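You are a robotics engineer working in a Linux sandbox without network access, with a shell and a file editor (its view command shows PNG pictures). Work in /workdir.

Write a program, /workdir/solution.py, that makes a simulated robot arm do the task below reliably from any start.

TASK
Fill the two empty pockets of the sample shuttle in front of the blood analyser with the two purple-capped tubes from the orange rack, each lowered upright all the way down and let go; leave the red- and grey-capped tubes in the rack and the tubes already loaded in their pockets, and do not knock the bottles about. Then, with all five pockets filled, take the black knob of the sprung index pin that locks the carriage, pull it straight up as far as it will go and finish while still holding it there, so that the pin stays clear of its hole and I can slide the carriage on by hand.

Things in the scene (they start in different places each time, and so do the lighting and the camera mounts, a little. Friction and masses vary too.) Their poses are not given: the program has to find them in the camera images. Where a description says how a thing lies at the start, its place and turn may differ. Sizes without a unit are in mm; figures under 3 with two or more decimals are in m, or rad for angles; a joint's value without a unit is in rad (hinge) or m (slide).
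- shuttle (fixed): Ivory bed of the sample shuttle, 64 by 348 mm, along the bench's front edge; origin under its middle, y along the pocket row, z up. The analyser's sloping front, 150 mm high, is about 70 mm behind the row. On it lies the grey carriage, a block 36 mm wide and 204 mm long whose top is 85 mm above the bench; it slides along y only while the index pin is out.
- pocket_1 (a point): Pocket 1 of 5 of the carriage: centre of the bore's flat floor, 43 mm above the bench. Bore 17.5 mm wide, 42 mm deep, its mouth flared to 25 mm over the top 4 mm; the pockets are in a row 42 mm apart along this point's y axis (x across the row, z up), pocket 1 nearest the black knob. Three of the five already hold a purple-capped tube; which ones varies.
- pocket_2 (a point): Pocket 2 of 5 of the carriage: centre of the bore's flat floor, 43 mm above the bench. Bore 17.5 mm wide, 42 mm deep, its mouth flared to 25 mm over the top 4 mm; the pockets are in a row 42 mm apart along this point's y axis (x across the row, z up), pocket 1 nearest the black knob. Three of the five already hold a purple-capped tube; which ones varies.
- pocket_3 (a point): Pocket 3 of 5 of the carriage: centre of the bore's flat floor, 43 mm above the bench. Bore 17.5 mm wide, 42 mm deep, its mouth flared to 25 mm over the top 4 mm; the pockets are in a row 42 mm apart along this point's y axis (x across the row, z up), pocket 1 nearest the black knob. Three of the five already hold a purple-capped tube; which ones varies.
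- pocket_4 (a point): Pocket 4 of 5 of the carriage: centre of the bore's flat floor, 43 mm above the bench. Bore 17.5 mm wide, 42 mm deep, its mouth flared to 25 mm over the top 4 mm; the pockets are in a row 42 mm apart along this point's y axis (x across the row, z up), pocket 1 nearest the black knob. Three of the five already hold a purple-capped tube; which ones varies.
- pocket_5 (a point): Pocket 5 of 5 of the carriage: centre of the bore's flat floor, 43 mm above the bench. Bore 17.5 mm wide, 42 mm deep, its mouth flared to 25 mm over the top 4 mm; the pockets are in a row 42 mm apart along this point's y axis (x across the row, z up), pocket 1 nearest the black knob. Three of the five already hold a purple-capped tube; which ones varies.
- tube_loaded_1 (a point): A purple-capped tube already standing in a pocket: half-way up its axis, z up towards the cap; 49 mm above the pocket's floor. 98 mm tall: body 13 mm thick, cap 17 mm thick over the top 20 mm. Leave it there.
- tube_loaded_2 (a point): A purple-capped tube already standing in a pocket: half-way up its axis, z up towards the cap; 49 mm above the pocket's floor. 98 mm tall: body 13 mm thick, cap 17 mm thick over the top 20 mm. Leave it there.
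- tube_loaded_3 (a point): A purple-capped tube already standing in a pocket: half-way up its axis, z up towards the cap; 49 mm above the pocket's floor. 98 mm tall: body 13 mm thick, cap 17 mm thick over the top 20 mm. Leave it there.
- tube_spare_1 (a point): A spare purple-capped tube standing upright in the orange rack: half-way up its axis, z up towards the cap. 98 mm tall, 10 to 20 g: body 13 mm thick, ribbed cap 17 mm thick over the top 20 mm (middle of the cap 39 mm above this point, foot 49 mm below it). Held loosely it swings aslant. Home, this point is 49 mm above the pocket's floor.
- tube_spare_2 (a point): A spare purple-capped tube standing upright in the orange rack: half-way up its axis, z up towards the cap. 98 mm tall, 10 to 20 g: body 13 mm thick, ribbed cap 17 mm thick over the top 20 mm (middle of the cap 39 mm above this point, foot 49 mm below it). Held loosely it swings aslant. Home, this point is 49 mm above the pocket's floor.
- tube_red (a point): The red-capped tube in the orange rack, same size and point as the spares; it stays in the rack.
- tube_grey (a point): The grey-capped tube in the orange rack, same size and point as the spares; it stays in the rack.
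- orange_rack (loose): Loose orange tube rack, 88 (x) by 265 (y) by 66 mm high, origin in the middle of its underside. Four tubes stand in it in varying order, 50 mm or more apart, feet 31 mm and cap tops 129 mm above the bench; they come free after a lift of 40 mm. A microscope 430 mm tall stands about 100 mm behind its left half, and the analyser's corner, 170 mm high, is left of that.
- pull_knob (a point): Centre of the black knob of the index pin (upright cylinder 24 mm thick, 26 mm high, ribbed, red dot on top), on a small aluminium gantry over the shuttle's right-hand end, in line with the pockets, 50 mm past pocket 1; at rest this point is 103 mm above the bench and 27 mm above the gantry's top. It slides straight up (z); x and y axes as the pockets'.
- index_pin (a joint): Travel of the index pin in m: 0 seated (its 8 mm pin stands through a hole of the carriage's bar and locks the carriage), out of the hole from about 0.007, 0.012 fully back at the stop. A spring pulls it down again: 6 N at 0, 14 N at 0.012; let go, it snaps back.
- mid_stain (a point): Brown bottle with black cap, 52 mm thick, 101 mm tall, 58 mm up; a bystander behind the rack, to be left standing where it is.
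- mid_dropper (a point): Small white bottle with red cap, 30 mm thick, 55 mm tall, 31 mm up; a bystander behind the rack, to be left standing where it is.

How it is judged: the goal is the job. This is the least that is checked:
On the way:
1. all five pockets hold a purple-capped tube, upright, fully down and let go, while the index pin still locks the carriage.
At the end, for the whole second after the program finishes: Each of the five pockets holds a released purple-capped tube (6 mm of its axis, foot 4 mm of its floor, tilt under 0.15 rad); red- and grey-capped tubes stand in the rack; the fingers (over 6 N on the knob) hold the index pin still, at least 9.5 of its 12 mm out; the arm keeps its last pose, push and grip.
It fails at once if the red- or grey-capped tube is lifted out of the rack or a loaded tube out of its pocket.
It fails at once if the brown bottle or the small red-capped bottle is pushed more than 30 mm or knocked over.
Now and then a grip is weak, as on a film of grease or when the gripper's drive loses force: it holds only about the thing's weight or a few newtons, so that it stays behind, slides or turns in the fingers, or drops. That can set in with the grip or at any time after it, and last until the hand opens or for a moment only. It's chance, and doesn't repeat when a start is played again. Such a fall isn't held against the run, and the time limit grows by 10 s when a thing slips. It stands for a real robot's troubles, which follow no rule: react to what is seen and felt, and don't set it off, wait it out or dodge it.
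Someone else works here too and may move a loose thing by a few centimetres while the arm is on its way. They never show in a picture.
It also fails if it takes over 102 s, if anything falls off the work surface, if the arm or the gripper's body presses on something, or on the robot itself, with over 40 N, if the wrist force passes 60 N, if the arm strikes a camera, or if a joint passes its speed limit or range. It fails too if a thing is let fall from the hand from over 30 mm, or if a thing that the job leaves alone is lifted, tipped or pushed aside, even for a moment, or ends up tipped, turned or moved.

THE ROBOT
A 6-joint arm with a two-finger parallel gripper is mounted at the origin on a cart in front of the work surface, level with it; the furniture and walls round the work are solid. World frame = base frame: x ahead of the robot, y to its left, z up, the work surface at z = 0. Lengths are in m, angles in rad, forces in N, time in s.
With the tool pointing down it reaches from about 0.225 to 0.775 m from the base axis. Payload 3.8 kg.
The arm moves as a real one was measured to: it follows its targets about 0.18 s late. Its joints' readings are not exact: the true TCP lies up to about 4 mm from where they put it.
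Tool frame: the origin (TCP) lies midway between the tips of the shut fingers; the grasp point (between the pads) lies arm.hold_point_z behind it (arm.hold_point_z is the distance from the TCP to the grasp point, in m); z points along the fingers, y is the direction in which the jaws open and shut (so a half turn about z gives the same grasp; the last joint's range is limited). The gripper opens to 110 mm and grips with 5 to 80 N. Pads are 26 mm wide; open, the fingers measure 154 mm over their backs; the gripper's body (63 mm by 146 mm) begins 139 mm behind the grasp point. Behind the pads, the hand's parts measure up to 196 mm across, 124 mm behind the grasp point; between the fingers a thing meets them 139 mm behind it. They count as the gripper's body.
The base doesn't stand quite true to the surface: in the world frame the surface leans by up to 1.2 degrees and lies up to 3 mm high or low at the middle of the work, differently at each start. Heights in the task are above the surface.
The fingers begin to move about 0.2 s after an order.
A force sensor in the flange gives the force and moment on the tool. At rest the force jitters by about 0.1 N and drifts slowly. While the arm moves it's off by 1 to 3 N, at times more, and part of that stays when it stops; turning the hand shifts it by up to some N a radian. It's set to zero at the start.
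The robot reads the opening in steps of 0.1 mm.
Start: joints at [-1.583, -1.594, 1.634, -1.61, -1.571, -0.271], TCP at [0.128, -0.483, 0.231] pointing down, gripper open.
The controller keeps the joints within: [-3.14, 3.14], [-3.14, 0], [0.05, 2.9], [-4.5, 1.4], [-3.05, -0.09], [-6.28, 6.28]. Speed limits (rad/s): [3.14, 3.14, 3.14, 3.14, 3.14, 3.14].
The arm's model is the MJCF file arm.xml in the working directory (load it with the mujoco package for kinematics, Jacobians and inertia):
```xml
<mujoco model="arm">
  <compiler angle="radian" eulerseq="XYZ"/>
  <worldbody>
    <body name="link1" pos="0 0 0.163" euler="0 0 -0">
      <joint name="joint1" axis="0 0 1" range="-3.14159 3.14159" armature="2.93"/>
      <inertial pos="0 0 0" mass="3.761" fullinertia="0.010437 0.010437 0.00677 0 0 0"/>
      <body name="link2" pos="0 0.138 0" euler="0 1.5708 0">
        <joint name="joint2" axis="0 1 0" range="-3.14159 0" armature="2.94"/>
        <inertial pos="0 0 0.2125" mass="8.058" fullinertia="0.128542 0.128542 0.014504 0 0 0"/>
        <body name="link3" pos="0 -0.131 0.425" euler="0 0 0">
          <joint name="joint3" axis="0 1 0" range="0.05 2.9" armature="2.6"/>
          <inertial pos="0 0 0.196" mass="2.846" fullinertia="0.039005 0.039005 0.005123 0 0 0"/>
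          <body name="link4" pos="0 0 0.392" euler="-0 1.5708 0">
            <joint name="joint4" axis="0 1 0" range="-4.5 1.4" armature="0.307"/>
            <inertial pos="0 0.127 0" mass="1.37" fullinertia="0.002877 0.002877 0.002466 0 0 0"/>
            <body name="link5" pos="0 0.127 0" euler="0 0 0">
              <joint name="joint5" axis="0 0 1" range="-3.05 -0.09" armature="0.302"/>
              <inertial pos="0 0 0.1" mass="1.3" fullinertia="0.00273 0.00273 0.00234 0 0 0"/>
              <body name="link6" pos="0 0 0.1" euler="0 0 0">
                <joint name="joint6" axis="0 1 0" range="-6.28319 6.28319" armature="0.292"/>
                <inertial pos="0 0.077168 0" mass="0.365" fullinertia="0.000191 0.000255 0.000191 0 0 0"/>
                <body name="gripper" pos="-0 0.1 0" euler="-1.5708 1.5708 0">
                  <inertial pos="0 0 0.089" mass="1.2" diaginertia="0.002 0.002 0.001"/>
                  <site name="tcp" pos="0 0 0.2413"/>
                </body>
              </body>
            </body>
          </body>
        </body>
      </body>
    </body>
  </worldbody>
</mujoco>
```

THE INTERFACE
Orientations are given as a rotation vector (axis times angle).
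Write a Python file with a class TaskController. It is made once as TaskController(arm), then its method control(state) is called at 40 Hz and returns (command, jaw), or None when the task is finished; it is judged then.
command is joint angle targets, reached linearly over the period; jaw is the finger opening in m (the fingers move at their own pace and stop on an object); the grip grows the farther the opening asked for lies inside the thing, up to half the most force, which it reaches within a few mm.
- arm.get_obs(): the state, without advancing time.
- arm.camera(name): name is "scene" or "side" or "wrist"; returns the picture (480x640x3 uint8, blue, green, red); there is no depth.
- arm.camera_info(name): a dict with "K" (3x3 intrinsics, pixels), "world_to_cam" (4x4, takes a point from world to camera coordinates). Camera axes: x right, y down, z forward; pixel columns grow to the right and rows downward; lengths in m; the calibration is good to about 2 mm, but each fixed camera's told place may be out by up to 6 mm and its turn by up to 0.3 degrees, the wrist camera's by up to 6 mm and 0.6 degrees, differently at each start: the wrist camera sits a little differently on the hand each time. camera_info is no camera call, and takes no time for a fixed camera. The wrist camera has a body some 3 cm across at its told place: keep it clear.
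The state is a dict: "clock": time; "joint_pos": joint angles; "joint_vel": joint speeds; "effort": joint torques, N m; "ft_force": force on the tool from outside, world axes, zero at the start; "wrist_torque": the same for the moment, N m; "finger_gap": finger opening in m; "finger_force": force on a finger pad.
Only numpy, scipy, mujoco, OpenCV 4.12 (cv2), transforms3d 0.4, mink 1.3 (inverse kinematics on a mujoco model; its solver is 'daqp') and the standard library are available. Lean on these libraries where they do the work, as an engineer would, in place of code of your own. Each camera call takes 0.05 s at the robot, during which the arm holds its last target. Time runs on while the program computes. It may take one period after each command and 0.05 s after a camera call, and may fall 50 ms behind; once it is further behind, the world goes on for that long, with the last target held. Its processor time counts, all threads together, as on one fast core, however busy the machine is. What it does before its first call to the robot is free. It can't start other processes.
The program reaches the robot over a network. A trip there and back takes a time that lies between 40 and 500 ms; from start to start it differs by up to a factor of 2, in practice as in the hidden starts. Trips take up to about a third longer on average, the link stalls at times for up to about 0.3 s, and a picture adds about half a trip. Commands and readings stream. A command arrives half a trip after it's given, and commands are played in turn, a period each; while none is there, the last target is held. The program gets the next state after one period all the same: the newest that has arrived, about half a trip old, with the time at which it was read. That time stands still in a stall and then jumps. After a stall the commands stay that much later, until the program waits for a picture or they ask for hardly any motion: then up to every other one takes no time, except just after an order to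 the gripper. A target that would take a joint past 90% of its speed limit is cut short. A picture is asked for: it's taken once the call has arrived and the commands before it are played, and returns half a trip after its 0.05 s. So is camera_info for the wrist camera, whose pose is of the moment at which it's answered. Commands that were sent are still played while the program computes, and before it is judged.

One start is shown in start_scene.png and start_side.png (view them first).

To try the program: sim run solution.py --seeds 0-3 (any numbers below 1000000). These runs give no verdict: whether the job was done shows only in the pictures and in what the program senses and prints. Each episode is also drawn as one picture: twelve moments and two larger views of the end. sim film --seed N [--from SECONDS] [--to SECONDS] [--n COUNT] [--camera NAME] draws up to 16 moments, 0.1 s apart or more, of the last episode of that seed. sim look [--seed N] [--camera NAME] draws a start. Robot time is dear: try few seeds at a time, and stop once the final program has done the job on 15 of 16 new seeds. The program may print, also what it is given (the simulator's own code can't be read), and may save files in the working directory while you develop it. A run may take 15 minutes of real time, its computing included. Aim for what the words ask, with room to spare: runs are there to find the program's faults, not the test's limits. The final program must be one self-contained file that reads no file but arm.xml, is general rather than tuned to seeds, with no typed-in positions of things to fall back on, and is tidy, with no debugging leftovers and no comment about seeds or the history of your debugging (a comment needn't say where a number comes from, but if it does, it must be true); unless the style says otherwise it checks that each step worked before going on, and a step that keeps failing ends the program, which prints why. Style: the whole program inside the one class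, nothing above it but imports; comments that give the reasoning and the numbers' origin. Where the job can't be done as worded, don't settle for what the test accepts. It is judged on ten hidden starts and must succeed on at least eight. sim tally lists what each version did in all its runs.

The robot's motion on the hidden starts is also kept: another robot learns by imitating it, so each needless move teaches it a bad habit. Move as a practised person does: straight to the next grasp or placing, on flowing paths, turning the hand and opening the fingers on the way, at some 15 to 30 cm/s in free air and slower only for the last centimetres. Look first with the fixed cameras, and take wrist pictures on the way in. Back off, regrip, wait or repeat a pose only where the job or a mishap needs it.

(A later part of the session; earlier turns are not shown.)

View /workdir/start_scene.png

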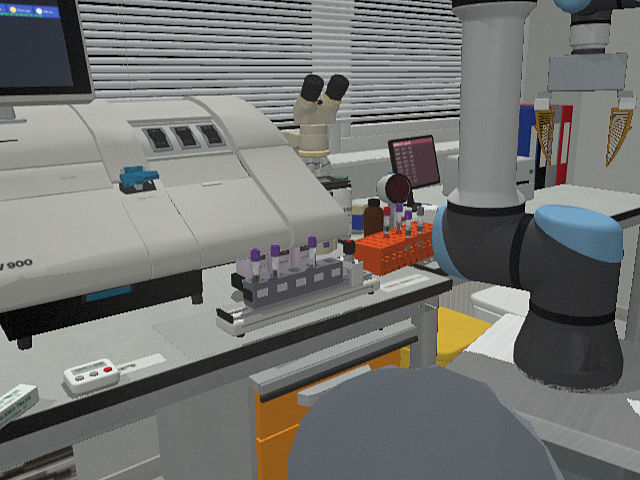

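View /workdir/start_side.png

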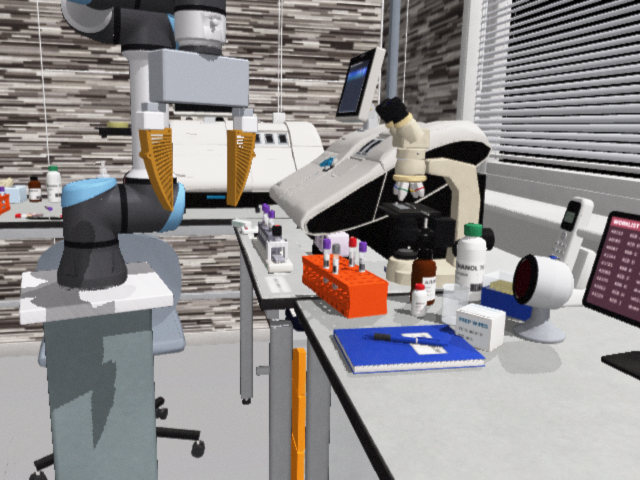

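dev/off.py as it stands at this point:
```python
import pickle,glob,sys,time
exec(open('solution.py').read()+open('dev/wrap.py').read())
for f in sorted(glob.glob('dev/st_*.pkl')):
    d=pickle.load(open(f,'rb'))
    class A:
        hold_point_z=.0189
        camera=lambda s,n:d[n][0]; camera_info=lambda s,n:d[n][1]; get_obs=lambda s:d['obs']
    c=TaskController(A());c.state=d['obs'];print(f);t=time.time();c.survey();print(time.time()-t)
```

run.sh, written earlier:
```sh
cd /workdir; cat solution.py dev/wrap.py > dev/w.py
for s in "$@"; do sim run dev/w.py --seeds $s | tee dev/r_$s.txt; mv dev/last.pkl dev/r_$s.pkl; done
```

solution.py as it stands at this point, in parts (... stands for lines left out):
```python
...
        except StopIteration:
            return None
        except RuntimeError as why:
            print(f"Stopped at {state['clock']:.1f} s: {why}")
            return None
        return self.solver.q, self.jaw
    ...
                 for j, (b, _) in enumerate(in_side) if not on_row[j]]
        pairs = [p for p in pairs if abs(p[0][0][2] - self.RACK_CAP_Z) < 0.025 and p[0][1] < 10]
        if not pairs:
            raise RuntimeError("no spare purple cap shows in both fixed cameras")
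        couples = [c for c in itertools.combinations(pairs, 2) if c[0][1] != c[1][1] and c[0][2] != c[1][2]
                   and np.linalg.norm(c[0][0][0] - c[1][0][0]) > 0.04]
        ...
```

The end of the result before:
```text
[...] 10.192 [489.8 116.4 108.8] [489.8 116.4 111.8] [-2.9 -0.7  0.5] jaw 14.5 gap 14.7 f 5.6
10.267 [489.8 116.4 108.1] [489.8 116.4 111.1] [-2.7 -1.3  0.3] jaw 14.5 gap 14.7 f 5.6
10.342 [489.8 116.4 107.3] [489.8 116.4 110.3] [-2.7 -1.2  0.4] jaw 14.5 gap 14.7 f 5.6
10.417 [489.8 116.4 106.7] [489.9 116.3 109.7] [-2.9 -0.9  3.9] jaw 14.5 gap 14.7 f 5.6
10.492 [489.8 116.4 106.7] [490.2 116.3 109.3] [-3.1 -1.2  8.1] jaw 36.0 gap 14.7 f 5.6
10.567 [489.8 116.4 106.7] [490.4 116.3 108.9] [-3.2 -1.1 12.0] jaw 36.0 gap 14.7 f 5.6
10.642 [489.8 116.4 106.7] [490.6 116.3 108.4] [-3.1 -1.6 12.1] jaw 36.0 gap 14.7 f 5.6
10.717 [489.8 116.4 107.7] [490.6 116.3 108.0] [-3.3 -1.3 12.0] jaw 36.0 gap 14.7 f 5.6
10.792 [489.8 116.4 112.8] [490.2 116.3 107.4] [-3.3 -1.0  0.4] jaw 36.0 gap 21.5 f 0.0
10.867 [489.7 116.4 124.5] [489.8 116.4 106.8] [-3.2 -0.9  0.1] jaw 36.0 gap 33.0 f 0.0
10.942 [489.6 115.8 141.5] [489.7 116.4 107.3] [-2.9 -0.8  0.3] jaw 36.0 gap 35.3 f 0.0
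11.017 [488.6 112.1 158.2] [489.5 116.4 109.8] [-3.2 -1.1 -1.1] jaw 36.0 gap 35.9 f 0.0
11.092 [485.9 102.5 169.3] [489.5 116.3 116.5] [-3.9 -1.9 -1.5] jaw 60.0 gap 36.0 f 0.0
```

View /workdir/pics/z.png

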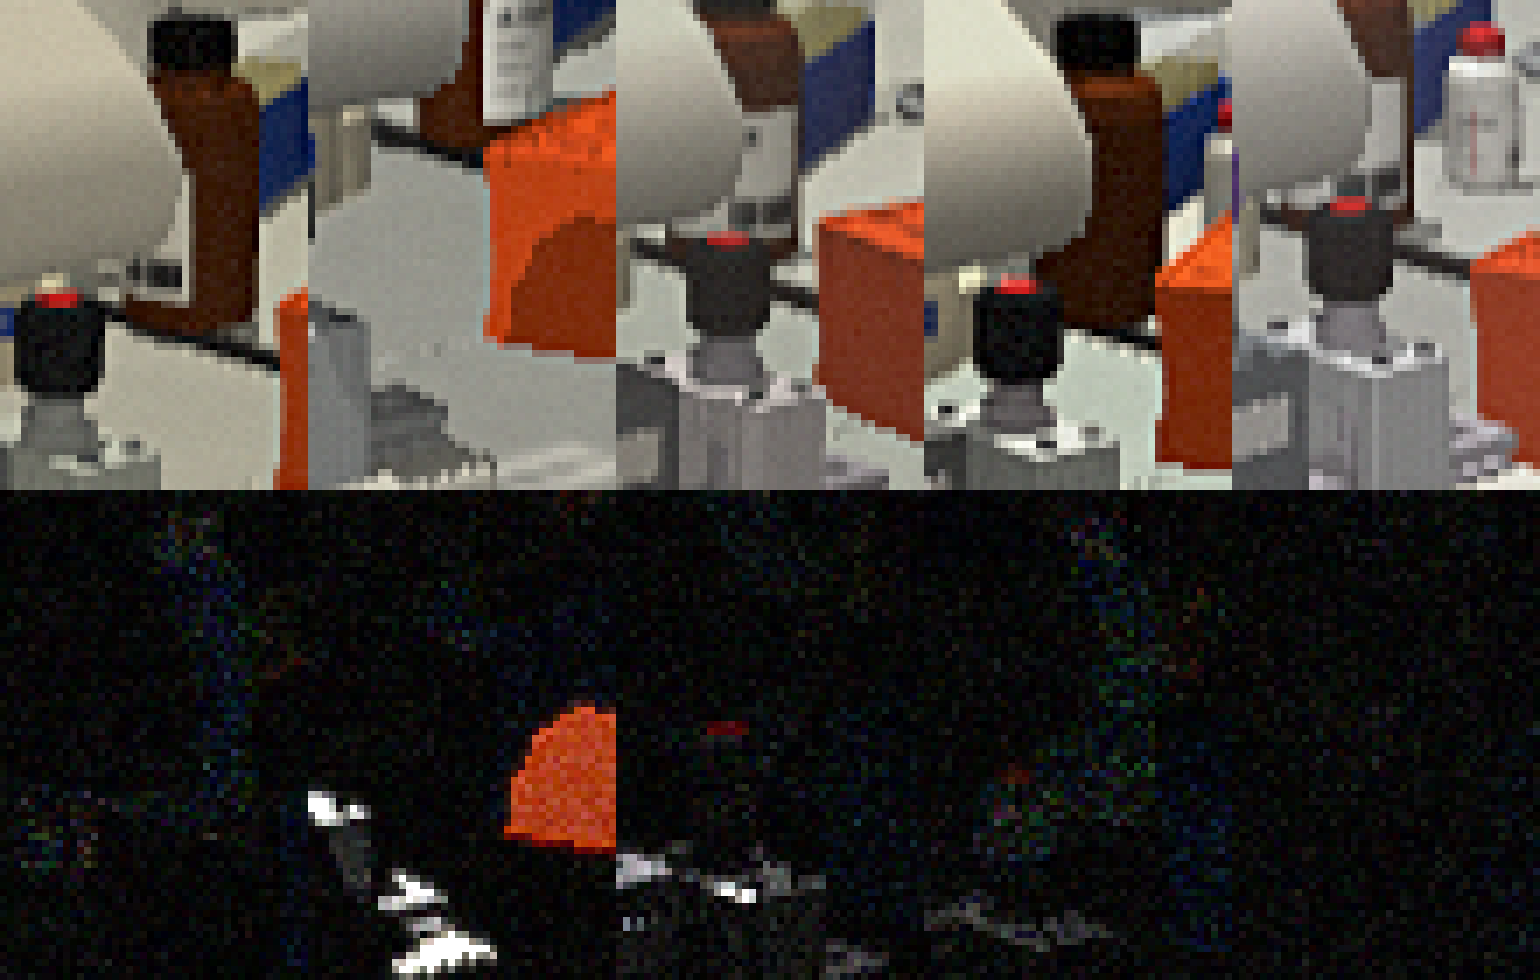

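```bash
cd /workdir; cat > solution.py <<'E'
import itertools

import cv2
import mink
import mujoco
import numpy as np
from scipy.ndimage import map_coordinates
from scipy.optimize import least_squares
from scipy.spatial.transform import Rotation


class TaskController:
    """Loads the two spare tubes into the shuttle, then pulls the index pin and holds it.

    The fixed cameras (good to about 10 mm) say where to go; one wrist picture on the way in to each
    grasp or pocket brings that to about 1 mm; the wrist force finds the pocket floor and the pin's stop.
    The job is a generator that yields once per control period. A path is a list of legs
    (position, rotation, speed, finger opening). Lengths are in m, and pockets are counted from 0.
    """

    DT = 0.025
    UP = np.array([0.0, 0.0, 1.0])
    CIRCLE = Rotation.from_euler("z", np.arange(0, 360, 7.5), degrees=True).apply([1, 0, 0])

    # Sizes from the task's description; heights are above the bench, a cap's is that of its middle.
    TUBE_R, CAP_TO_FOOT, RACK_CAP_Z = 0.0065, 0.088, 0.119
    PITCH, KNOB_TO_FIRST = 0.042, 0.050
    FLOOR_Z, MOUTH_Z, LOADED_CAP_Z, DOT_Z = 0.043, 0.085, 0.131, 0.116
    # Radius and height of the circles that bound a cap in the pictures, fitted to wrist views of loaded tubes.
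    CAP_PROFILE = ((0.00685, 0.010), (0.00804, 0.0088), (0.00804, -0.0096))
    # Hue, saturation and value bands, wide enough for the changing light.
    PURPLE = ((126, 70, 30), (150, 255, 255))
    FINGER = ((12, 110, 20), (24, 255, 255))

    FAST, NEAR, SLOW = 0.28, 0.15, 0.06
    # The cap sits 16 mm behind the fingertips: wholly on the pads, and the hand stays clear of the analyser.
    BITE = 0.016
    # A carried foot passes 24 mm over the loaded caps, so a tube that has slid in the fingers clears them too.
    CARRY_FOOT_Z = 0.165
    # The empty fingertips pass 30 mm over the loaded caps.
    TRAVEL_Z = 0.171
    # Finger openings. The soft pads were measured to press the 17 mm cap with 12 to 22 N at FIRM, enough
    # against swinging, and 6 N at LIGHT, so that it slides rather than jams when the foot meets the floor.
    # RELEASE is small because the analyser's nose is only just behind the rear finger.
    LOOK, AROUND_CAP, RELEASE, FIRM, LIGHT = 0.060, 0.032, 0.026, 0.0133, 0.0145
    AROUND_KNOB, ON_KNOB = 0.034, 0.015
    TRIES = 4

    def __init__(self, arm):
        self.arm = arm
        model = mujoco.MjModel.from_xml_path("arm.xml")
        self.solver = mink.Configuration(model)
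        self.reader = mink.Configuration(model)
        self.tcp_task = mink.FrameTask("tcp", "site", 1.0, 1.0)
        self.ahead = []  # legs still owed from the last step; they flow into the next move
        self.job = self.run()

    def control(self, state):
        self.state = state
        try:
            next(self.job)
        except StopIteration:
            return None
        except RuntimeError as why:
            print(f"Stopped at {state['clock']:.1f} s: {why}")
            return None
        return self.solver.q, self.jaw

    def note(self, *a):
        pass

    # ---------------------------------------------------------------- the job

    def run(self):
        self.solver.update(self.state["joint_pos"])
        start = self.tool_pose()
        self.pos, self.rot = start[:3, 3], Rotation.from_matrix(start[:3, :3])
        self.survey()
        # The far pocket first: the wrist camera looks back along the row, and sees more of it from there.
        for pocket in sorted(set(range(5)) - set(self.loaded), reverse=True):
            yield from self.fill(pocket)
        yield from self.pull_pin()

    def fill(self, pocket):
        for _ in range(self.TRIES):
            if not (yield from self.pick()):
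                continue
            if (yield from self.carry(pocket)) and (yield from self.insert(pocket)):
                return
            print(f"{self.state['clock']:.1f} s: the tube slipped out of the fingers")
            if (yield from self.recover(pocket)):
                return
        raise RuntimeError(f"pocket {pocket + 1} is still empty after {self.TRIES} tries")

    def pick(self):
        """Grips the next spare by its cap; if that fails, the fingers are left open above the rack."""
        cap = yield from self.approach_spare()
        rot = self.rack_rotation(cap)
        grasp = cap - self.BITE * self.UP
        # Sideways corrections are over before the fingertips come level with the cap's top.
        bumped = yield from self.move([(cap + 0.022 * self.UP, rot, self.NEAR, self.AROUND_CAP),
                                       (grasp + 0.008 * self.UP, rot, 0.10, self.AROUND_CAP),
                                       (grasp, rot, self.SLOW, self.AROUND_CAP)], until=self.push_guard(8.0))
        if not bumped and (yield from self.close(self.FIRM, 8.0)):
            self.origin = self.spares.pop(0)
            return True
        print(f"{self.state['clock']:.1f} s: no good grip on the tube")
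        yield from self.let_go(self.AROUND_CAP)
        self.ahead = [(cap + 0.040 * self.UP, rot, self.NEAR, self.AROUND_CAP)]
        return False

    def approach_spare(self):
        """Goes to just above the next spare and returns its cap's place. The rack may have been moved."""
        for _ in range(self.TRIES):
            cap = self.spares[0]
            way = [(p, self.across(), self.FAST, self.LOOK) for p in self.way_between(self.pos, cap, self.TRAVEL_Z)]
            yield from self.move(way + [(cap + 0.050 * self.UP, self.rack_rotation(cap), self.FAST, self.LOOK)])
            if self.update_spares((yield from self.look())):
                # From further off, the slanting view is not exact enough to grip by.
                if np.linalg.norm((self.spares[0] - cap)[:2]) < 0.03:
                    return self.spares[0]
            elif not self.update_spares((yield from self.look_over(cap))):
                raise RuntimeError("no upright purple-capped tube is to be seen in the rack")
        raise RuntimeError("the spare tube keeps moving away")

    def carry(self, pocket):
        rot = self.across()
        hover = self.on_shuttle(self.pocket_y(pocket), self.CARRY_FOOT_Z + self.CAP_TO_FOOT - self.BITE)
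        # Straight up, gently while the tube is in the rack, until the foot is above the other caps.
        legs = [(self.pos + 0.04 * self.UP, self.rot, self.NEAR, self.FIRM),
                (np.r_[self.pos[:2], hover[2]], self.rot, self.FAST, self.FIRM)]
        legs += [(p, rot, self.FAST, self.FIRM) for p in self.way_between(self.pos, hover, hover[2]) + [hover]]
        if (yield from self.move(legs, until=self.empty_handed)):
            self.lost_at = self.tool_pose()[:3, 3]
            yield from self.brake()
            return False
        return True

    def insert(self, pocket):
        """Lowers the tube until its foot is felt on the pocket's floor and lets go; False if it was lost."""
        for _ in range(self.TRIES):
            view = yield from self.look()
            self.lost_at = self.pos
            if self.empty_handed():
                return False
            self.refine_shuttle(view, pocket)
            foot, lean = self.tube_in_hand()
            # A tube that has swung in the fingers is set upright by leaning the hand the other way.
            rot = self.across() * Rotation.from_euler("y", -lean)
            offset = rot.apply(foot)

            def foot_at(z):
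                return self.on_shuttle(self.pocket_y(pocket), z) - offset

            hover = (foot_at(self.CARRY_FOOT_Z), rot, self.NEAR, self.FIRM)
            if (rot * self.rot.inv()).magnitude() > 0.12:
                yield from self.move([hover])
                continue
            # The floor's height is known to about 4 mm, and the arm runs on for 0.4 s after a touch
            # is felt, so the last millimetres are crept with a light grip.
            touched = yield from self.move([(foot_at(0.130), rot, self.NEAR, self.FIRM),
                                            (foot_at(self.MOUTH_Z + 0.010), rot, self.NEAR, self.FIRM),
                                            (foot_at(self.MOUTH_Z - 0.015), rot, self.SLOW, self.FIRM),
                                            (foot_at(self.FLOOR_Z + 0.005), rot, self.SLOW, self.LIGHT),
                                            (foot_at(self.FLOOR_Z - 0.009), rot, 0.012, self.LIGHT)],
                                           until=self.push_guard(3.0))
            short = self.tool_pose()[2, 3] - foot_at(self.FLOOR_Z)[2]
            self.note("floor", touched, short)
            if short > 0.010:
                print(f"{self.state['clock']:.1f} s: the tube met something {1000 * short:.0f} mm above the floor")
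                yield from self.move([hover])
                continue
            yield from self.let_go(self.RELEASE)
            clear = (np.r_[self.pos[:2], self.on_shuttle(0, self.TRAVEL_Z + 0.005)[2]], rot, self.FAST, self.RELEASE)
            if touched:
                self.ahead = [clear]
                return True
            # No floor was felt: the grip was too weak to press, or the tube had already gone.
            yield from self.move([clear])
            return pocket in self.filled_pockets()
        raise RuntimeError(f"the tube does not go into pocket {pocket + 1}")

    def recover(self, pocket):
        """Finds a lost tube; True if it fell into its pocket, else it is made the next spare."""
        self.note("lost at", self.lost_at, self.origin)
        if np.linalg.norm((self.lost_at - self.origin)[:2]) < 0.01:
            self.spares.insert(0, self.origin)
            return False
        raise RuntimeError("dropped")

    def pull_pin(self):
        # With the jaws across the row the rear finger would land on the analyser's nose, and along it
        # the other would meet the first tube; turned 55 degrees, both are clear by some millimetres.
        turn = np.radians(-55)
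        yield from self.move([(self.on_shuttle(0, self.TRAVEL_Z), self.across(turn), self.FAST, self.AROUND_KNOB)])
        self.refine_shuttle((yield from self.look()), None)
        missing = [i + 1 for i in range(5) if i not in self.filled_pockets_from(self.picture("scene"))] if False else \
            [i + 1 for i in set(range(5)) - self.filled_pockets()]
        if missing:
            raise RuntimeError(f"no tube stands fully down in pocket {missing}, so the pin is left in")
        rot = self.across(turn)
        # The fingertips come level with the knob's underside: its whole height is gripped, 14 mm over the gantry.
        grasp = self.on_shuttle(0, 0.090)
        self.ahead = [(self.on_shuttle(0, self.DOT_Z + 0.012), rot, self.NEAR, self.AROUND_KNOB)]
        for _ in range(self.TRIES):
            if (yield from self.move([(grasp + 0.008 * self.UP, rot, 0.10, self.AROUND_KNOB),
                                      (grasp, rot, self.SLOW, self.AROUND_KNOB)], until=self.push_guard(8.0))):
                yield from self.move([(self.on_shuttle(0, self.TRAVEL_Z), rot, self.NEAR, self.AROUND_KNOB)])
                raise RuntimeError("the fingers met something on the way down to the knob")
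            if (yield from self.close(self.ON_KNOB, 25.0)) and (yield from self.pull_to_stop(grasp, rot)):
                print(f"Done at {self.state['clock']:.1f} s: five pockets filled, pin held at its stop")
                return
            print(f"{self.state['clock']:.1f} s: the knob slipped")
            yield from self.let_go(self.AROUND_KNOB)
        raise RuntimeError("the knob keeps slipping out of the fingers")

    def pull_to_stop(self, grasp, rot):
        """True once the pull stays above the spring's greatest 14 N, which only the stop can give."""
        forces = []

        def pull():
            forces.append(self.free_force - self.state["ft_force"][2])
            return np.mean(forces[-3:])

        # 12 mm of travel, and the arm and pads were measured to give 1 mm for every 13 N: about 21 N at the end.
        yield from self.move([(grasp + 0.0138 * self.UP, rot, 0.03, self.ON_KNOB)])
        yield from self.wait(0.9, until=lambda: pull() > 17.5)
        if 7.0 < pull() <= 17.5:
            # Still held but short of the stop: the knob slid a little. Creep on, then give back the overrun.
            if (yield from self.move([(grasp + 0.024 * self.UP, rot, 0.003, self.ON_KNOB)], blend=0.1,
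                                     until=lambda: pull() > 17.5)):
                self.command(np.r_[self.pos[:2], self.tool_pose()[2, 3] + 0.0013], rot)
                yield from self.wait(0.4)
        yield from self.wait(0.3, until=lambda: pull() < 0)
        self.note("pull", pull(), self.state["finger_force"], self.state["finger_gap"])
        return pull() > 16.0 and self.state["finger_force"] > 12.0

    # ---------------------------------------------------------------- places

    def on_shuttle(self, y, z, x=0.0, shuttle=None):
        """World place of a point given from the bench under the knob: y along the row, x towards the analyser."""
        pose = self.shuttle if shuttle is None else shuttle
        return pose[:3] + Rotation.from_euler("zyx", pose[3:]).apply(np.stack(np.broadcast_arrays(x, y, z), -1))

    def from_shuttle(self, point):
        return Rotation.from_euler("zyx", self.shuttle[3:]).inv().apply(point - self.shuttle[:3])

    def pocket_y(self, pocket):
        return self.KNOB_TO_FIRST + self.PITCH * np.asarray(pocket)

    def across(self, turn=0.0):
        """Hand pointing down, jaws across the row and clear of the neighbours, camera on the knob's side."""
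        return Rotation.from_euler("xz", [np.pi, self.shuttle[3] + np.pi / 2 + turn])

    def rack_rotation(self, cap):
        """The least turn that keeps the hand (146 mm wide, 90 mm with the wrist) 50 mm from the eyepieces."""
        def clearance(turn):
            offsets = self.across(turn).inv().apply(np.reshape(self.eyepieces, (-1, 3)) - cap)[:, :2]
            return np.linalg.norm(np.maximum(np.abs(offsets) - [0.045, 0.073], 0), axis=1).min(initial=0.05)
        return self.across(max(np.radians(range(0, -91, -15)), key=clearance))

    def lane_limit(self):
        """How far behind the row the hand may travel and still pass in front of the eyepieces."""
        return min((self.from_shuttle(e)[0] - 0.125 for e in self.eyepieces), default=0.08)

    def way_between(self, start, end, z):
        """Corners of the way between rack and shuttle, round the microscope and the analyser's corner."""
        near, far = sorted((self.from_shuttle(start), self.from_shuttle(end)), key=lambda p: p[1])
        if near[1] > -0.10 or far[1] < -0.10:
            return []
        corners = [(self.lane_limit(), near[1] + 0.01)] if near[0] > self.lane_limit() + 0.01 else []
        corners += [(0.0, -0.08)] if far[1] > -0.04 else []
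        way = [np.r_[self.on_shuttle(y, 0, x)[:2], z] for x, y in corners]
        return way if self.from_shuttle(start)[1] < -0.10 else way[::-1]

    # ---------------------------------------------------------------- motion and touch

    def tool_pose(self):
        self.reader.update(self.state["joint_pos"])
        return self.reader.get_transform_frame_to_world("tcp", "site").as_matrix()

    def command(self, pos, rot):
        self.step, self.pos, self.rot = pos - self.pos, pos, rot
        self.tcp_task.set_target(mink.SE3.from_rotation_and_translation(mink.SO3.from_matrix(rot.as_matrix()), pos))
        for _ in range(2):
            self.solver.integrate_inplace(mink.solve_ik(self.solver, [self.tcp_task], 1.0, "daqp", 1e-9), 1.0)

    def move(self, legs, blend=0.45, until=None):
        """Follows the legs as one flowing path; True if `until` cut it short.

        Averaging the polyline over `blend` seconds gives gentle starts and stops and rounds a right
        angle by about 10 mm at full speed. The hand turns at no more than 1.2 rad/s.
        """
        legs, self.ahead, base = self.ahead + legs, [], self.rot
        knots = np.array([np.r_[self.pos, 0, 0, 0]] + [np.r_[p, (r * base.inv()).as_rotvec()] for p, r, _, _ in legs])
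        steps = np.diff(knots, axis=0)
        spans = np.maximum(np.linalg.norm(steps[:, :3], axis=1) / [leg[2] for leg in legs],
                           np.linalg.norm(steps[:, 3:], axis=1) / 1.2)
        times = np.r_[0, np.cumsum(spans + 1e-6)]
        window = np.hanning(round(blend / self.DT) + 1)
        ticks = np.arange(-blend, times[-1] + blend + self.DT, self.DT)
        path = [np.convolve(np.interp(ticks, times, k), window / window.sum(), "valid") for k in knots.T]
        for i, point in list(enumerate(np.transpose(path)))[2:]:
            self.jaw = legs[np.searchsorted(times[1:-1], i * self.DT - blend / 2)][3]
            self.command(point[:3], Rotation.from_rotvec(point[3:]) * base)
            yield
            if until and until():
                return True
        return False

    def brake(self):
        step = self.step
        for share in np.linspace(0.85, 0, 7):
            self.command(self.pos + share * step, self.rot)
            yield

    def wait(self, seconds, until=None):
        for _ in range(round(seconds / self.DT)):
            yield
            if until and until():
                return True
        return False

    def push_guard(self, limit):
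        """A test for an upward push, taken against the last half second because the sensor's zero wanders."""
        forces = []

        def pushed():
            forces.append(self.state["ft_force"][2])
            return len(forces) > 20 and np.mean(forces[-2:]) - np.median(forces[-20:]) > limit
        return pushed

    def close(self, opening, force):
        """Shuts the fingers; True as soon as they press with `force`. Notes the wrist force before they touch."""
        self.jaw, free = opening, []

        def gripping():
            if self.state["finger_force"] < 0.5:
                free.append(self.state["ft_force"][2])
            return self.state["finger_force"] > force

        yield from self.wait(0.2)
        gripped = yield from self.wait(1.2, until=gripping)
        self.free_force = np.median(free[-8:] or self.state["ft_force"][2])
        self.note("close", gripped, self.state["finger_gap"], self.state["finger_force"])
        return gripped

    def let_go(self, opening):
        self.jaw = opening
        if not (yield from self.wait(1.5, until=lambda: self.state["finger_gap"] > opening - 0.006)):
            raise RuntimeError("the fingers do not open")

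    def empty_handed(self):
        """Nothing presses and the fingers are well inside a cap's thickness; a weak grip leaves them wider."""
        return self.state["finger_force"] < 1.0 and self.state["finger_gap"] < 0.015

    # ---------------------------------------------------------------- pictures

    def picture(self, name):
        """A view: the image and its 3x4 projection matrix."""
        image = self.arm.camera(name)
        if name == "wrist":
            self.state = self.arm.get_obs()
            return image, self.wrist_k @ np.linalg.inv(self.tool_pose() @ self.mount)[:3]
        info = self.arm.camera_info(name)
        return image, info["K"] @ info["world_to_cam"][:3]

    def look(self):
        """A wrist view once the arm has made up its 0.18 s of lag."""
        yield from self.wait(0.2)
        return self.picture("wrist")

    def look_over(self, point):
        """A wrist view from higher up and 70 mm past a point, so that the fingers hide nothing round it."""
        x, y, _ = self.from_shuttle(point)
        spot = self.on_shuttle(y + 0.07, 0.22, min(x, self.lane_limit()))
        corner = self.on_shuttle(y, 0.21, min(x, self.lane_limit()))
        yield from self.move([(p, self.across(), self.FAST, self.LOOK) for p in (corner, spot)])
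        return (yield from self.look())

    def scene_view(self):
        """A scene view, its calibration shifted so that the loaded caps lie where the wrist camera found them."""
        image, camera = self.picture("scene")
        caps = self.project(camera, self.on_shuttle(self.pocket_y(self.loaded), self.LOADED_CAP_Z))
        return image, camera + np.outer(np.r_[np.mean(self.loaded_pixels - caps, axis=0), 0], camera[2])

    @staticmethod
    def project(camera, points):
        h = np.asarray(points) @ camera[:, :3].T + camera[:, 3]
        return h[..., :2] / h[..., 2:]

    @staticmethod
    def at_height(camera, pixel, z):
        centre = -np.linalg.solve(camera[:, :3], camera[:, 3])
        ray = np.linalg.solve(camera[:, :3], np.r_[pixel, 1.0])
        return centre + ray * (z - centre[2]) / ray[2]

    def triangulate(self, camera_a, a, camera_b, b):
        """The point seen at pixels a and b, and by how many pixels it misses a."""
        h = cv2.triangulatePoints(camera_a, camera_b, a.reshape(2, 1), b.reshape(2, 1))[:, 0]
        return h[:3] / h[3], np.linalg.norm(self.project(camera_a, h[:3] / h[3]) - a)

    @staticmethod
    def colour(image, band):
        return cv2.inRange(cv2.cvtColor(image, cv2.COLOR_BGR2HSV), *band)

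    @staticmethod
    def blobs(mask, least_area):
        _, _, stats, centres = cv2.connectedComponentsWithStats(mask.astype(np.uint8))
        return list(centres[1:][stats[1:, cv2.CC_STAT_AREA] >= least_area])

    # ---------------------------------------------------------------- the first look

    def survey(self):
        scene, side = self.picture("scene"), self.picture("side")
        info = self.arm.camera_info("wrist")
        self.wrist_k = info["K"]
        self.mount = np.linalg.inv(info["world_to_cam"] @ self.tool_pose())
        self.calibrate_wrist(self.picture("wrist")[0])
        self.background = scene[0]
        # A cap covers 40 to 130 pixels in a fixed view. The three furthest left are the loaded ones.
        in_scene, in_side = (self.blobs(self.colour(image, self.PURPLE), 25) for image, _ in (scene, side))
        in_scene.sort(key=lambda pixel: -self.at_height(scene[1], pixel, self.LOADED_CAP_Z)[1])
        if len(in_scene) < 4:
            raise RuntimeError("the scene camera does not show the purple caps")
        self.loaded_pixels = np.array(in_scene[2::-1])
        middle = self.at_height(scene[1], in_scene[1], self.LOADED_CAP_Z)
        on_row = np.array([np.linalg.norm(self.at_height(side[1], p, self.LOADED_CAP_Z) - middle) < 0.2 for p in in_side])
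        if not on_row.any():
            raise RuntimeError("the side camera does not show the loaded tubes")
        self.locate_shuttle(scene, side[1], np.array(in_side)[on_row].mean(axis=0))
        self.locate_spares(scene[1], in_scene[3:], side[1], np.array(in_side)[~on_row])
        self.locate_eyepieces(scene, side)
        self.note("survey", self.shuttle, self.loaded, self.spares, len(self.eyepieces))

    def calibrate_wrist(self, image):
        """Corrects the wrist camera's told mount, up to 6 mm out, by the open fingers' inner edges."""
        _, labels, stats, centres = cv2.connectedComponentsWithStats(self.colour(image, self.FINGER))
        fingers = sorted(1 + np.argsort(stats[1:, cv2.CC_STAT_AREA])[-2:], key=lambda i: centres[i, 0])
        edges = []
        for finger, inward in zip(fingers, (1, -1)):
            edge = []
            for v in stats[finger, cv2.CC_STAT_TOP] + np.arange(5, 150):
                u = np.flatnonzero(labels[v] == finger)[-1 if inward > 0 else 0]
                # The orange finger has hardly any blue: the area under the rise places the edge within a pixel.
                blue = image[v, u + inward * np.arange(-3, 6), 0].astype(float)
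                if blue[-1] - blue[0] > 30:
                    edge.append((u + inward * (5.5 - np.sum(blue - blue[0]) / (blue[-1] - blue[0])), v))
            edges.append(np.reshape(edge, (-1, 2)))

        def mount(x):
            pose = self.mount.copy()
            pose[:3, 3] += 0.004 * x[:3]
            pose[:3, :3] = Rotation.from_rotvec(0.007 * x[3:]).as_matrix() @ pose[:3, :3]
            return pose

        def misfit(x):
            camera = self.wrist_k @ np.linalg.inv(mount(x))[:3]
            errors = [x]
            for edge, y in zip(edges, np.array([0.5, -0.5]) * self.state["finger_gap"]):
                # The silhouette runs along the 26 mm wide tip, then up the pad's far edge.
                u, v = self.project(camera, [[-0.013, y, 0], [0.013, y, 0], [0.013, y, -0.13]]).T
                errors.append((np.interp(edge[:, 1], v, u) - edge[:, 0]) / 0.5)
            return np.concatenate(errors)

        fit = least_squares(misfit, np.zeros(6), loss="soft_l1")
        self.note("mount", fit.x[:3] * 0.004, np.median(np.abs(fit.fun)))
        if min(map(len, edges)) < 60 or np.median(np.abs(fit.fun)) > 1.5:
            raise RuntimeError("the wrist camera does not show the fingers clearly")
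        self.mount = mount(fit.x)

    def locate_shuttle(self, scene, side_camera, end_on):
        """The shuttle's pose (x, y, z, yaw and two tilts) and which pockets are loaded."""
        image, camera = scene
        row = np.array([self.at_height(camera, pixel, self.LOADED_CAP_Z) for pixel in self.loaded_pixels])
        along = (row[2] - row[0]) / np.linalg.norm(row[2] - row[0])
        steps = np.r_[0, np.cumsum(np.round(np.linalg.norm(np.diff(row, axis=0), axis=1) / self.PITCH))].astype(int)
        if len(set(steps)) < 3 or steps[-1] > 4:
            raise RuntimeError("the loaded caps do not fit the row of pockets")

        def misfit(pose):
            # The side camera looks along the row, so its caps merge and only their mean counts.
            caps = self.on_shuttle(self.pocket_y(steps), self.LOADED_CAP_Z, shuttle=pose)
            return np.r_[(self.project(camera, caps) - self.loaded_pixels).ravel() / 0.4,
                         (self.project(side_camera, caps).mean(axis=0) - end_on) / 3, pose[2] / 0.004, pose[4:] / 0.01]

        guess = np.r_[(row[0] - self.KNOB_TO_FIRST * along)[:2], 0, np.arctan2(-along[0], along[1]), 0, 0]
        self.shuttle = least_squares(misfit, guess, x_scale=0.01).x

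        def knob_likeness(first):
            """How black the knob's place is, and how red its top, if `first` is the first loaded pocket."""
            def patch(z, rows):
                u, v = self.project(camera, self.on_shuttle(-first * self.PITCH, z)).round().astype(int)
                return image[v - rows:v + rows + 1, u - 3:u + 4].reshape(-1, 3).astype(float)
            top = patch(self.DOT_Z, 2)
            return 0.5 * np.max(top[:, 2] - top[:, 1]) - 2 * patch(self.DOT_Z - 0.016, 2).max(axis=1).mean()

        self.note("knob", [knob_likeness(i) for i in range(5 - steps[-1])])
        first = max(range(5 - steps[-1]), key=knob_likeness)
        self.loaded = [int(i) for i in first + steps]
        self.shuttle[:3] = self.on_shuttle(-first * self.PITCH, 0.0)
        self.doubt = np.array([0.015, 0.015, 0.004, 0.04, 0.01, 0.01])

    def locate_spares(self, scene_camera, in_scene, side_camera, in_side):
        """Two rough cap places, nearest first. One may hide the other; the wrist camera sorts that out."""
        pairs = [(*self.triangulate(scene_camera, a, side_camera, b), i, j)
                 for i, a in enumerate(in_scene) for j, b in enumerate(in_side)]
        pairs = [pair for pair in pairs if abs(pair[0][2] - self.RACK_CAP_Z) < 0.025 and pair[1] < 10]
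        if not pairs:
            raise RuntimeError("no spare purple cap shows in both fixed cameras")
        couples = [(a, b) for a, b in itertools.combinations(pairs, 2)
                   if a[2] != b[2] and a[3] != b[3] and np.linalg.norm(a[0] - b[0]) > 0.04]
        best = min(couples, key=lambda couple: couple[0][1] + couple[1][1], default=(pairs[0], pairs[-1]))
        # The cameras and the bench's nominal height are about equally uncertain, 3 to 4 mm each.
        height = (np.mean([pair[0][2] for pair in best]) + self.RACK_CAP_Z) / 2
        self.spares = sorted((np.r_[pair[0][:2], height] for pair in best), key=lambda cap: cap[0])

    def locate_eyepieces(self, scene, side):
        """The microscope's black eyepieces, just under its 430 mm top, overhang the hand's way."""
        dark = [self.blobs(cv2.morphologyEx(np.uint8(image.max(axis=2) < 75), cv2.MORPH_OPEN, np.ones((9, 9))), 150)
                for image, _ in (scene, side)]
        points = [self.triangulate(scene[1], a, side[1], b) for a, b in itertools.product(*dark)]
        self.eyepieces = [p for p, miss in points
                          if miss < 8 and 0.38 < p[2] < 0.43 and np.linalg.norm((p - self.spares[0])[:2]) < 0.4]

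    # ---------------------------------------------------------------- close looks

    def cap_rims(self, image):
        """Sub-pixel outlines of the purple caps in a wrist picture, where blue minus green has fallen half-way."""
        purple = self.colour(image, self.PURPLE)
        tint = image[..., 0].astype(np.float32) - image[..., 1]
        spokes, radii = self.CIRCLE[:, :2], np.arange(0, 45, 0.25)
        rims = []
        for pixel in self.blobs(purple, 150):
            u, v = (pixel + spokes[:, None] * radii[:, None]).transpose(2, 0, 1)
            ends = np.argmin(map_coordinates(purple, [v, u], order=0), axis=1)
            rim = []
            for spoke, profile, end in zip(spokes, map_coordinates(tint, [v, u], order=1), ends):
                fall = profile[max(end - 8, 0):end + 13]
                if end >= 8 and fall[0] - fall[-1] > 8:
                    inside = np.sum(fall - fall[-1]) / (fall[0] - fall[-1]) - 0.5
                    rim.append(pixel + spoke * (radii[end - 8] + 0.25 * inside))
            if len(rim) > 24:
                rims.append(np.array(rim))
        return rims

    def fit_cap(self, camera, rim, z, free_height=False):
        """Middle of the upright cap whose silhouette best fits a rim, and the misfit in pixels."""
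        shape = np.concatenate([self.CIRCLE * r + self.UP * h for r, h in self.CAP_PROFILE])
        normals = self.CIRCLE[:, :2].T
        guess = self.at_height(camera, rim.mean(axis=0), z)

        def centre(x):
            return guess + 0.001 * (x if free_height else np.r_[x, 0])

        def outside(x):
            return (rim @ normals - (self.project(camera, centre(x) + shape) @ normals).max(axis=0)).max(axis=1)

        fit = least_squares(outside, np.zeros(2 + free_height), loss="cauchy", f_scale=0.3, ftol=1e-4, xtol=1e-3)
        return centre(fit.x), np.quantile(np.abs(fit.fun), 0.75)

    def update_spares(self, view):
        """Replaces the spares' places by what a wrist view shows; False if it shows none."""
        image, camera = view
        expected, seen = self.spares[0], []
        for rim in self.cap_rims(image):
            cap, miss = self.fit_cap(camera, rim, expected[2], free_height=True)
            self.note("  cap", cap, miss)
            if miss < 0.9 and abs(cap[2] - expected[2]) < 0.025 and self.from_shuttle(cap)[1] < -0.05:
                # Height from apparent size changes with the light by some 5 mm, so it counts for little.
                seen.append(self.at_height(camera, self.project(camera, cap), 0.8 * expected[2] + 0.2 * cap[2]))
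        if not seen:
            return False
        seen.sort(key=lambda cap: np.linalg.norm(cap - expected))
        unseen = [cap + seen[0] - expected for cap in self.spares[len(seen):]]
        self.note("spares", seen, "shift", seen[0] - expected)
        self.spares = seen + unseen
        return True

    def find_mouth(self, view, pocket):
        """Pixel of an empty pocket's mouth, and a score up to 2: both rims of its flare are darker inside."""
        image, camera = view
        shade = np.log(cv2.cvtColor(image, cv2.COLOR_BGR2GRAY).astype(np.float32) + 5)
        shifts = np.stack(np.meshgrid(*[np.arange(-5, 5.1, 0.25)] * 2), -1).reshape(-1, 1, 2)
        y = self.pocket_y(pocket)

        def ring(r, z):
            pixels = self.project(camera, self.on_shuttle(y + r * self.CIRCLE[:, 1], z, r * self.CIRCLE[:, 0])) + shifts
            return cv2.remap(shade, pixels.astype(np.float32), None, cv2.INTER_LINEAR)

        scores = sum(np.tanh((ring(r + 0.0008, z) - ring(r - 0.0008, z)) / 0.15).mean(axis=1)
                     for r, z in ((0.0125, self.MOUTH_Z), (0.00875, self.MOUTH_Z - 0.004)))
        best = np.argmax(scores)
        self.note("  mouth", pocket, shifts[best, 0], scores[best])
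        return self.project(camera, self.on_shuttle(y, self.MOUTH_Z)) + shifts[best, 0], scores[best]

    def refine_shuttle(self, view, pocket):
        """Fits the shuttle to the knob's dot, the loaded caps and the empty mouths up to `pocket`.

        The joint readings' error changes along the row, so the newest view outweighs the older ones.
        """
        image, camera = view
        prior, marks = self.shuttle, []

        def fit():
            y, z, pixels = map(np.array, zip(*marks))

            def misfit(pose):
                errors = self.project(camera, self.on_shuttle(y, z, shuttle=pose)) - pixels
                return np.r_[errors.ravel() / 0.4, (pose - prior) / self.doubt]
            r = least_squares(misfit, self.shuttle, x_scale=0.01, loss="soft_l1", f_scale=2, ftol=1e-4)
            self.shuttle = r.x
            self.note("  fit", self.shuttle, "res", np.round(r.fun[:-6] * 0.4, 1))

        blue, green, red = cv2.split(image.astype(np.float32))
        dot = self.on_shuttle(0, self.DOT_Z)
        for pixel in self.blobs(red - np.maximum(green, blue) > 0.4 * (red + 20), 80):
            # The dot's radius is about 10 pixels; cut by the picture's edge, its middle would be off.
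            if np.linalg.norm(self.at_height(camera, pixel, dot[2]) - dot) < 0.025 and pixel[1] > 14:
                marks.append((0.0, self.DOT_Z, pixel))
        # Caps beyond the pocket are partly hidden by the fingers and the tube in them.
        in_view = [i for i in self.loaded if pocket is None or i < pocket]
        for rim, i in itertools.product(self.cap_rims(image), in_view):
            cap = self.on_shuttle(self.pocket_y(i), self.LOADED_CAP_Z)
            if np.linalg.norm(self.at_height(camera, rim.mean(axis=0), cap[2]) - cap) < self.PITCH / 2:
                cap, miss = self.fit_cap(camera, rim, cap[2])
                self.note("  loaded", i, miss)
                if miss < 0.9:
                    marks.append((self.pocket_y(i), self.LOADED_CAP_Z, self.project(camera, cap)))
        if not marks:
            raise RuntimeError("the wrist camera does not find the shuttle")
        fit()
        if pocket is not None:
            for i in set(range(pocket + 1)) - set(self.loaded):
                pixel, score = self.find_mouth(view, i)
                if score > 0.8:
                    marks.append((self.pocket_y(i), self.MOUTH_Z, pixel))
            fit()
        self.doubt = np.array([0.003, 0.003, 0.002, 0.01, 0.007, 0.005])

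    def tube_in_hand(self):
        """The held tube's foot in the tool frame, and its lean about the jaws' axis.

        Between flat pads it can only shift, slide or swing in their plane. The scene camera sees that plane;
        the pose is taken whose outline differs most sharply from the picture taken at the start.
        """
        image, camera = self.scene_view()
        camera = camera @ self.tool_pose()
        change = image.astype(np.float32) - self.background
        x, z, lean = (a.ravel() for a in np.meshgrid(np.linspace(-0.004, 0.004, 5), np.linspace(-0.030, 0.008, 26),
                                                     np.radians(np.arange(-45, 45.1, 0.75))))
        caps, axes = np.c_[x, 0 * x, z], np.c_[np.sin(lean), 0 * x, np.cos(lean)]
        # The round, clear foot shows about 2 mm shorter than it was felt to be.
        low = self.project(camera, caps + axes * (self.CAP_TO_FOOT - self.TUBE_R - 0.002))
        high = self.project(camera, caps + axes * 0.040)
        down = (low - high) / np.linalg.norm(low - high, axis=1, keepdims=True)
        sideways = down[:, ::-1] * [1, -1]
        radius = self.TUBE_R * np.linalg.norm(np.cross(camera[0, :3], camera[2, :3])) / camera[2, 3]
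        spine = np.stack([low + (high - low) * share for share in np.linspace(0, 1, 6)] * 2 + [low] * 5, axis=1)
        normals = np.stack([sideways] * 6 + [-sideways] * 6
                           + [down * np.cos(a) + sideways * np.sin(a) for a in np.linspace(-0.8, 0.8, 5)], axis=1)
        inner, outer = (cv2.remap(change, np.float32(spine + normals * (radius + d)), None, cv2.INTER_LINEAR) for d in (-1, 1))
        scores = np.tanh(np.abs(inner - outer).mean(axis=2) / 40).mean(axis=1) - 2 * np.abs(x)
        best = np.argmax(scores)
        foot = caps[best] + axes[best] * self.CAP_TO_FOOT
        self.note("in hand", foot, np.degrees(lean[best]), scores[best])
        if scores[best] < 0.55:
            return np.array([0, 0, self.CAP_TO_FOOT - self.BITE]), 0.0
        # The view is good to about 2.5 mm; within that, the tube is better taken to hang as it was gripped.
        if abs(foot[0]) < 0.003 and abs(lean[best]) < 0.06:
            return foot * [0.3, 0, 1], 0.0
        return foot, lean[best]

    def filled_pockets(self):
        """Pockets whose cap the scene camera sees in place: within 4 pixels sideways and 2.5 (4 mm) in height."""
        image, camera = self.scene_view()
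        caps = np.reshape(self.blobs(self.colour(image, self.PURPLE), 25), (-1, 2))
        places = self.project(camera, self.on_shuttle(self.pocket_y(range(5)), self.LOADED_CAP_Z))
        self.note("filled", [np.round(min(caps - p, key=np.linalg.norm), 1) for p in places])
        return {i for i, place in enumerate(places) if (np.abs(caps - place) < [4, 2.5]).all(axis=1).any()}
E
python - <<'E'
s=open('/workdir/solution.py').read()
i=s.index("        missing = [i + 1 for i in range(5) if i not");j=s.index("        if missing:")
s=s[:i]+"        missing = [i + 1 for i in set(range(5)) - self.filled_pockets()]\n"+s[j:]
open('/workdir/solution.py','w').write(s)
E
sed -i 's/c.state=d\[.obs.\];print(f)/c.state=d["obs"];print(f)/' dev/off.py; python dev/off.py | grep -e knob -e survey; bash dev/run.sh 3 10
```

```text
0.82 knob [-28.1857]
0.82 survey [ 0.461   0.0171  0.0007 -0.2522 -0.002   0.0077] [0 2 4] [[ 0.411  -0.3491  0.1174] [ 0.477  -0.3049  0.1174]] 2
0.70 knob [-39.5429 -223.9286 -350.9857]
0.70 survey [ 0.4367 -0.1086  0.0034 -0.2405 -0.0007  0.0028] [0 1 2] [[ 0.4651 -0.3105  0.1199] [ 0.5164 -0.3438  0.1199]] 2
0.69 knob [-204.9714 -222.2571 24.9143]
0.69 survey [ 0.4442 -0.0471 -0.0038 -0.2793  0.0002 -0.0006] [2 3 4] [[ 0.4873 -0.327   0.1196] [ 0.508  -0.3624  0.1196]] 2
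0.51 knob [29.8714 -135.8143]
0.51 survey [ 0.4235 -0.039   0.0013 -0.2863  0.     -0.0001] [0 1 3] [[ 0.4513 -0.3351  0.1207] [ 0.4721 -0.2998  0.1207]] 2
0.53 knob [19.3000]
0.53 survey [ 0.4483  0.0215 -0.0052 -0.3028 -0.0039  0.0123] [0 3 4] [[ 0.4517 -0.3045  0.1153] [ 0.4577 -0.3554  0.1153]] 2
0.53 knob [-268.1571 -306.3143 -5.3000]
0.53 survey [ 0.4445 -0.0516  0.0036 -0.2845  0.001  -0.0035] [2 3 4] [[ 0.4025 -0.3779  0.1215] [ 0.4783 -0.3536  0.1215]] 2
0.60 knob [61.6857 -80.8286 -276.7714]
0.60 survey [ 0.448  -0.0216  0.0037 -0.2887 -0.0016  0.0053] [0 1 2] [[ 0.5042 -0.4004  0.1181] [ 0.5622 -0.3803  0.1181]] 2
0.52 knob [-228.7000 13.7286]
0.52 survey [ 0.4363 -0.0227 -0.001  -0.2407 -0.0031  0.0127] [1 3 4] [[ 0.4372 -0.3215  0.1165] [ 0.4786 -0.3923  0.1165]] 2
0.58 knob [56.4857 -239.0429 -290.3714]
0.58 survey [ 0.4591  0.0458 -0.002  -0.2128  0.0001 -0.0007] [0 1 2] [[ 0.4363 -0.3637  0.1185] [ 0.4969 -0.3513  0.1185]] 2
seed 3: ran (17.27 s)
  peaks (forces smoothed over 0.04 s; joint_speed as a share of its limit): {'wrist_N': 12.52, 'joint_speed': 0.32}
  printed:
    0.83 mount [0.0007 0.0021 0.0022] 0.2281
    0.83 knob [40.1714 -412.7143 -410.1429]
    0.83 survey [ 0.4417 -0.0856 -0.0017 -0.2932  0.     -0.0001] [0 1 2] [[ 0.4263 -0.2992  0.116 ] [ 0.4668 -0.3692  0.116 ]] 2
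    2.99   cap [ 0.4737 -0.3628  0.1058] 0.3175
    2.99   cap [ 0.4227 -0.3017  0.115 ] 0.3462
    2.99 spares [[ 0.4227 -0.3019  0.1158] [ 0.4719 -0.3632  0.1139]] shift [-0.0036 -0.0027 -0.0002]
    4.54 close True 0.0144 9.7106
    7.65   loaded 0 5.0207
    7.65   loaded 1 0.2271
    7.65   loaded 2 0.2206
    7.65   fit [ 0.4373 -0.0812 -0.0047 -0.2967  0.0002 -0.0019] res [-0.  -0.2  0.   0.2]
    7.65   mouth 3 [-0.75  1.25] 1.2003
    7.65   mouth 4 [-1.   1.5] 1.0054
    7.65   fit [ 0.4377 -0.0799 -0.0033 -0.3028 -0.0059  0.0054] res [ 0.1 -0.2 -0.2  0.5  0.1 -0.2  0.  -0. ]
    7.65 in hand [0.0023 0.     0.0747] 1.5000 0.9934
    10.07 floor True 0.0000
    13.43   cap [ 0.4724 -0.3641  0.1146] 0.3513
    13.43 spares [[ 0.4725 -0.3639  0.1141]] shift [ 0.0006 -0.0007  0.0001]
    14.98 close True 0.0144 9.7505
    15.8 s: the tube slipped out of the fingers
    15.83 lost at [ 0.4725 -0.3639  0.1252] [ 0.4725 -0.3639  0.1141]
    Traceback (most recent call last):
      File "/workdir/dev/w.py", line 695, in control
        try: r=super().control(st)
               ~~~~~~~~~~~~~~~^^^^
      File "/workdir/dev/w.py", line 61, in control
        next(self.job)
        ~~~~^^^^^^^^^^
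      File "/workdir/dev/w.py", line 81, in run
        yield from self.fill(pocket)
      File "/workdir/dev/w.py", line 91, in fill
        if (yield from self.recover(pocket)):
            ^^^^^^^^^^^^^^^^^^^^^^^^^^^^^^^
    TypeError: 'bool' object is not iterable
seed 3 drawn, picture: /workdir/pics/film_21_3.png
1 run
seed 10: ran (27.24 s)
  peaks (forces smoothed over 0.04 s; joint_speed as a share of its limit): {'wrist_N': 21.66, 'joint_speed': 0.3}
  printed:
    0.68 mount [-0.0032 -0.002  -0.0032] 0.2329
    0.68 knob [-39.5429 -223.9286 -350.9857]
    0.68 survey [ 0.4367 -0.1086  0.0034 -0.2405 -0.0007  0.0028] [0 1 2] [[ 0.4651 -0.3105  0.1199] [ 0.5164 -0.3438  0.1199]] 2
    2.91   cap [ 0.5226 -0.3452  0.1185] 0.2944
    2.91   cap [ 0.4717 -0.3118  0.1195] 0.3050
    2.91 spares [[ 0.4716 -0.3119  0.1198] [ 0.5223 -0.3454  0.1196]] shift [ 0.0066 -0.0014 -0.0001]
    4.46 close True 0.0142 12.2257
    7.47   loaded 0 0.8052
    7.47   loaded 1 0.3250
    7.47   loaded 2 0.2436
    7.47   fit [ 0.4391 -0.1055  0.0008 -0.2368 -0.0002  0.0012] res [ 0.   0.  -0.  -0.2 -0.   0.2]
    7.47   mouth 3 [0.5 0.5] 1.8653
    7.47   mouth 4 [0.75 0.5 ] 1.7083
    7.47   fit [ 0.4389 -0.1049  0.001  -0.2341  0.0028  0.0059] res [-0.1 -0.   0.  -0.1  0.2  0.3  0.  -0.1 -0.1  0. ]
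    7.47 in hand [0.0012 0.     0.0762] 0.7500 0.9411
    10.06 floor True -0.0028
    13.32   cap [ 0.5228 -0.3458  0.1208] 0.2673
    13.32 spares [[ 0.5229 -0.3455  0.1199]] shift [ 0.0006 -0.0001  0.0002]
    14.85 close True 0.0142 12.1723
    17.99   loaded 0 0.1970
    17.99   loaded 1 0.1652
    17.99   loaded 2 0.3147
    17.99   fit [ 0.4393 -0.1052  0.0006 -0.2353  0.0031  0.0059] res [-0.  -0.1  0.1  0.2 -0.  -0. ]
    17.99   mouth 3 [0.5  0.75] 1.6683
    17.99   fit [ 0.4393 -0.1047  0.0011 -0.2333  0.0042  0.0093] res [-0.1 -0.2  0.1  0.3  0.1  0.2 -0.2 -0.3]
    17.99 in hand [0.0012 0.     0.0747] 0.7500 0.9737
    20.43 floor True -0.0011
    22.64   fit [ 0.4406 -0.1066  0.0012 -0.2333  0.005   0.0099] res [ 0. -0.]
    22.64 filled [[ 0.1 -0.1] [-0.1  0.2] [-0.1 -0. ] [-0.5  0.3] [-0.5  0.2]]
    24.41 close True 0.0210 39.9970
    25.82 pull 21.4686 39.9994 0.0210
    Done at 25.8 s: five pockets filled, pin held at its stop
seed 10 drawn, picture: /workdir/pics/film_22_10.png
1 run
```

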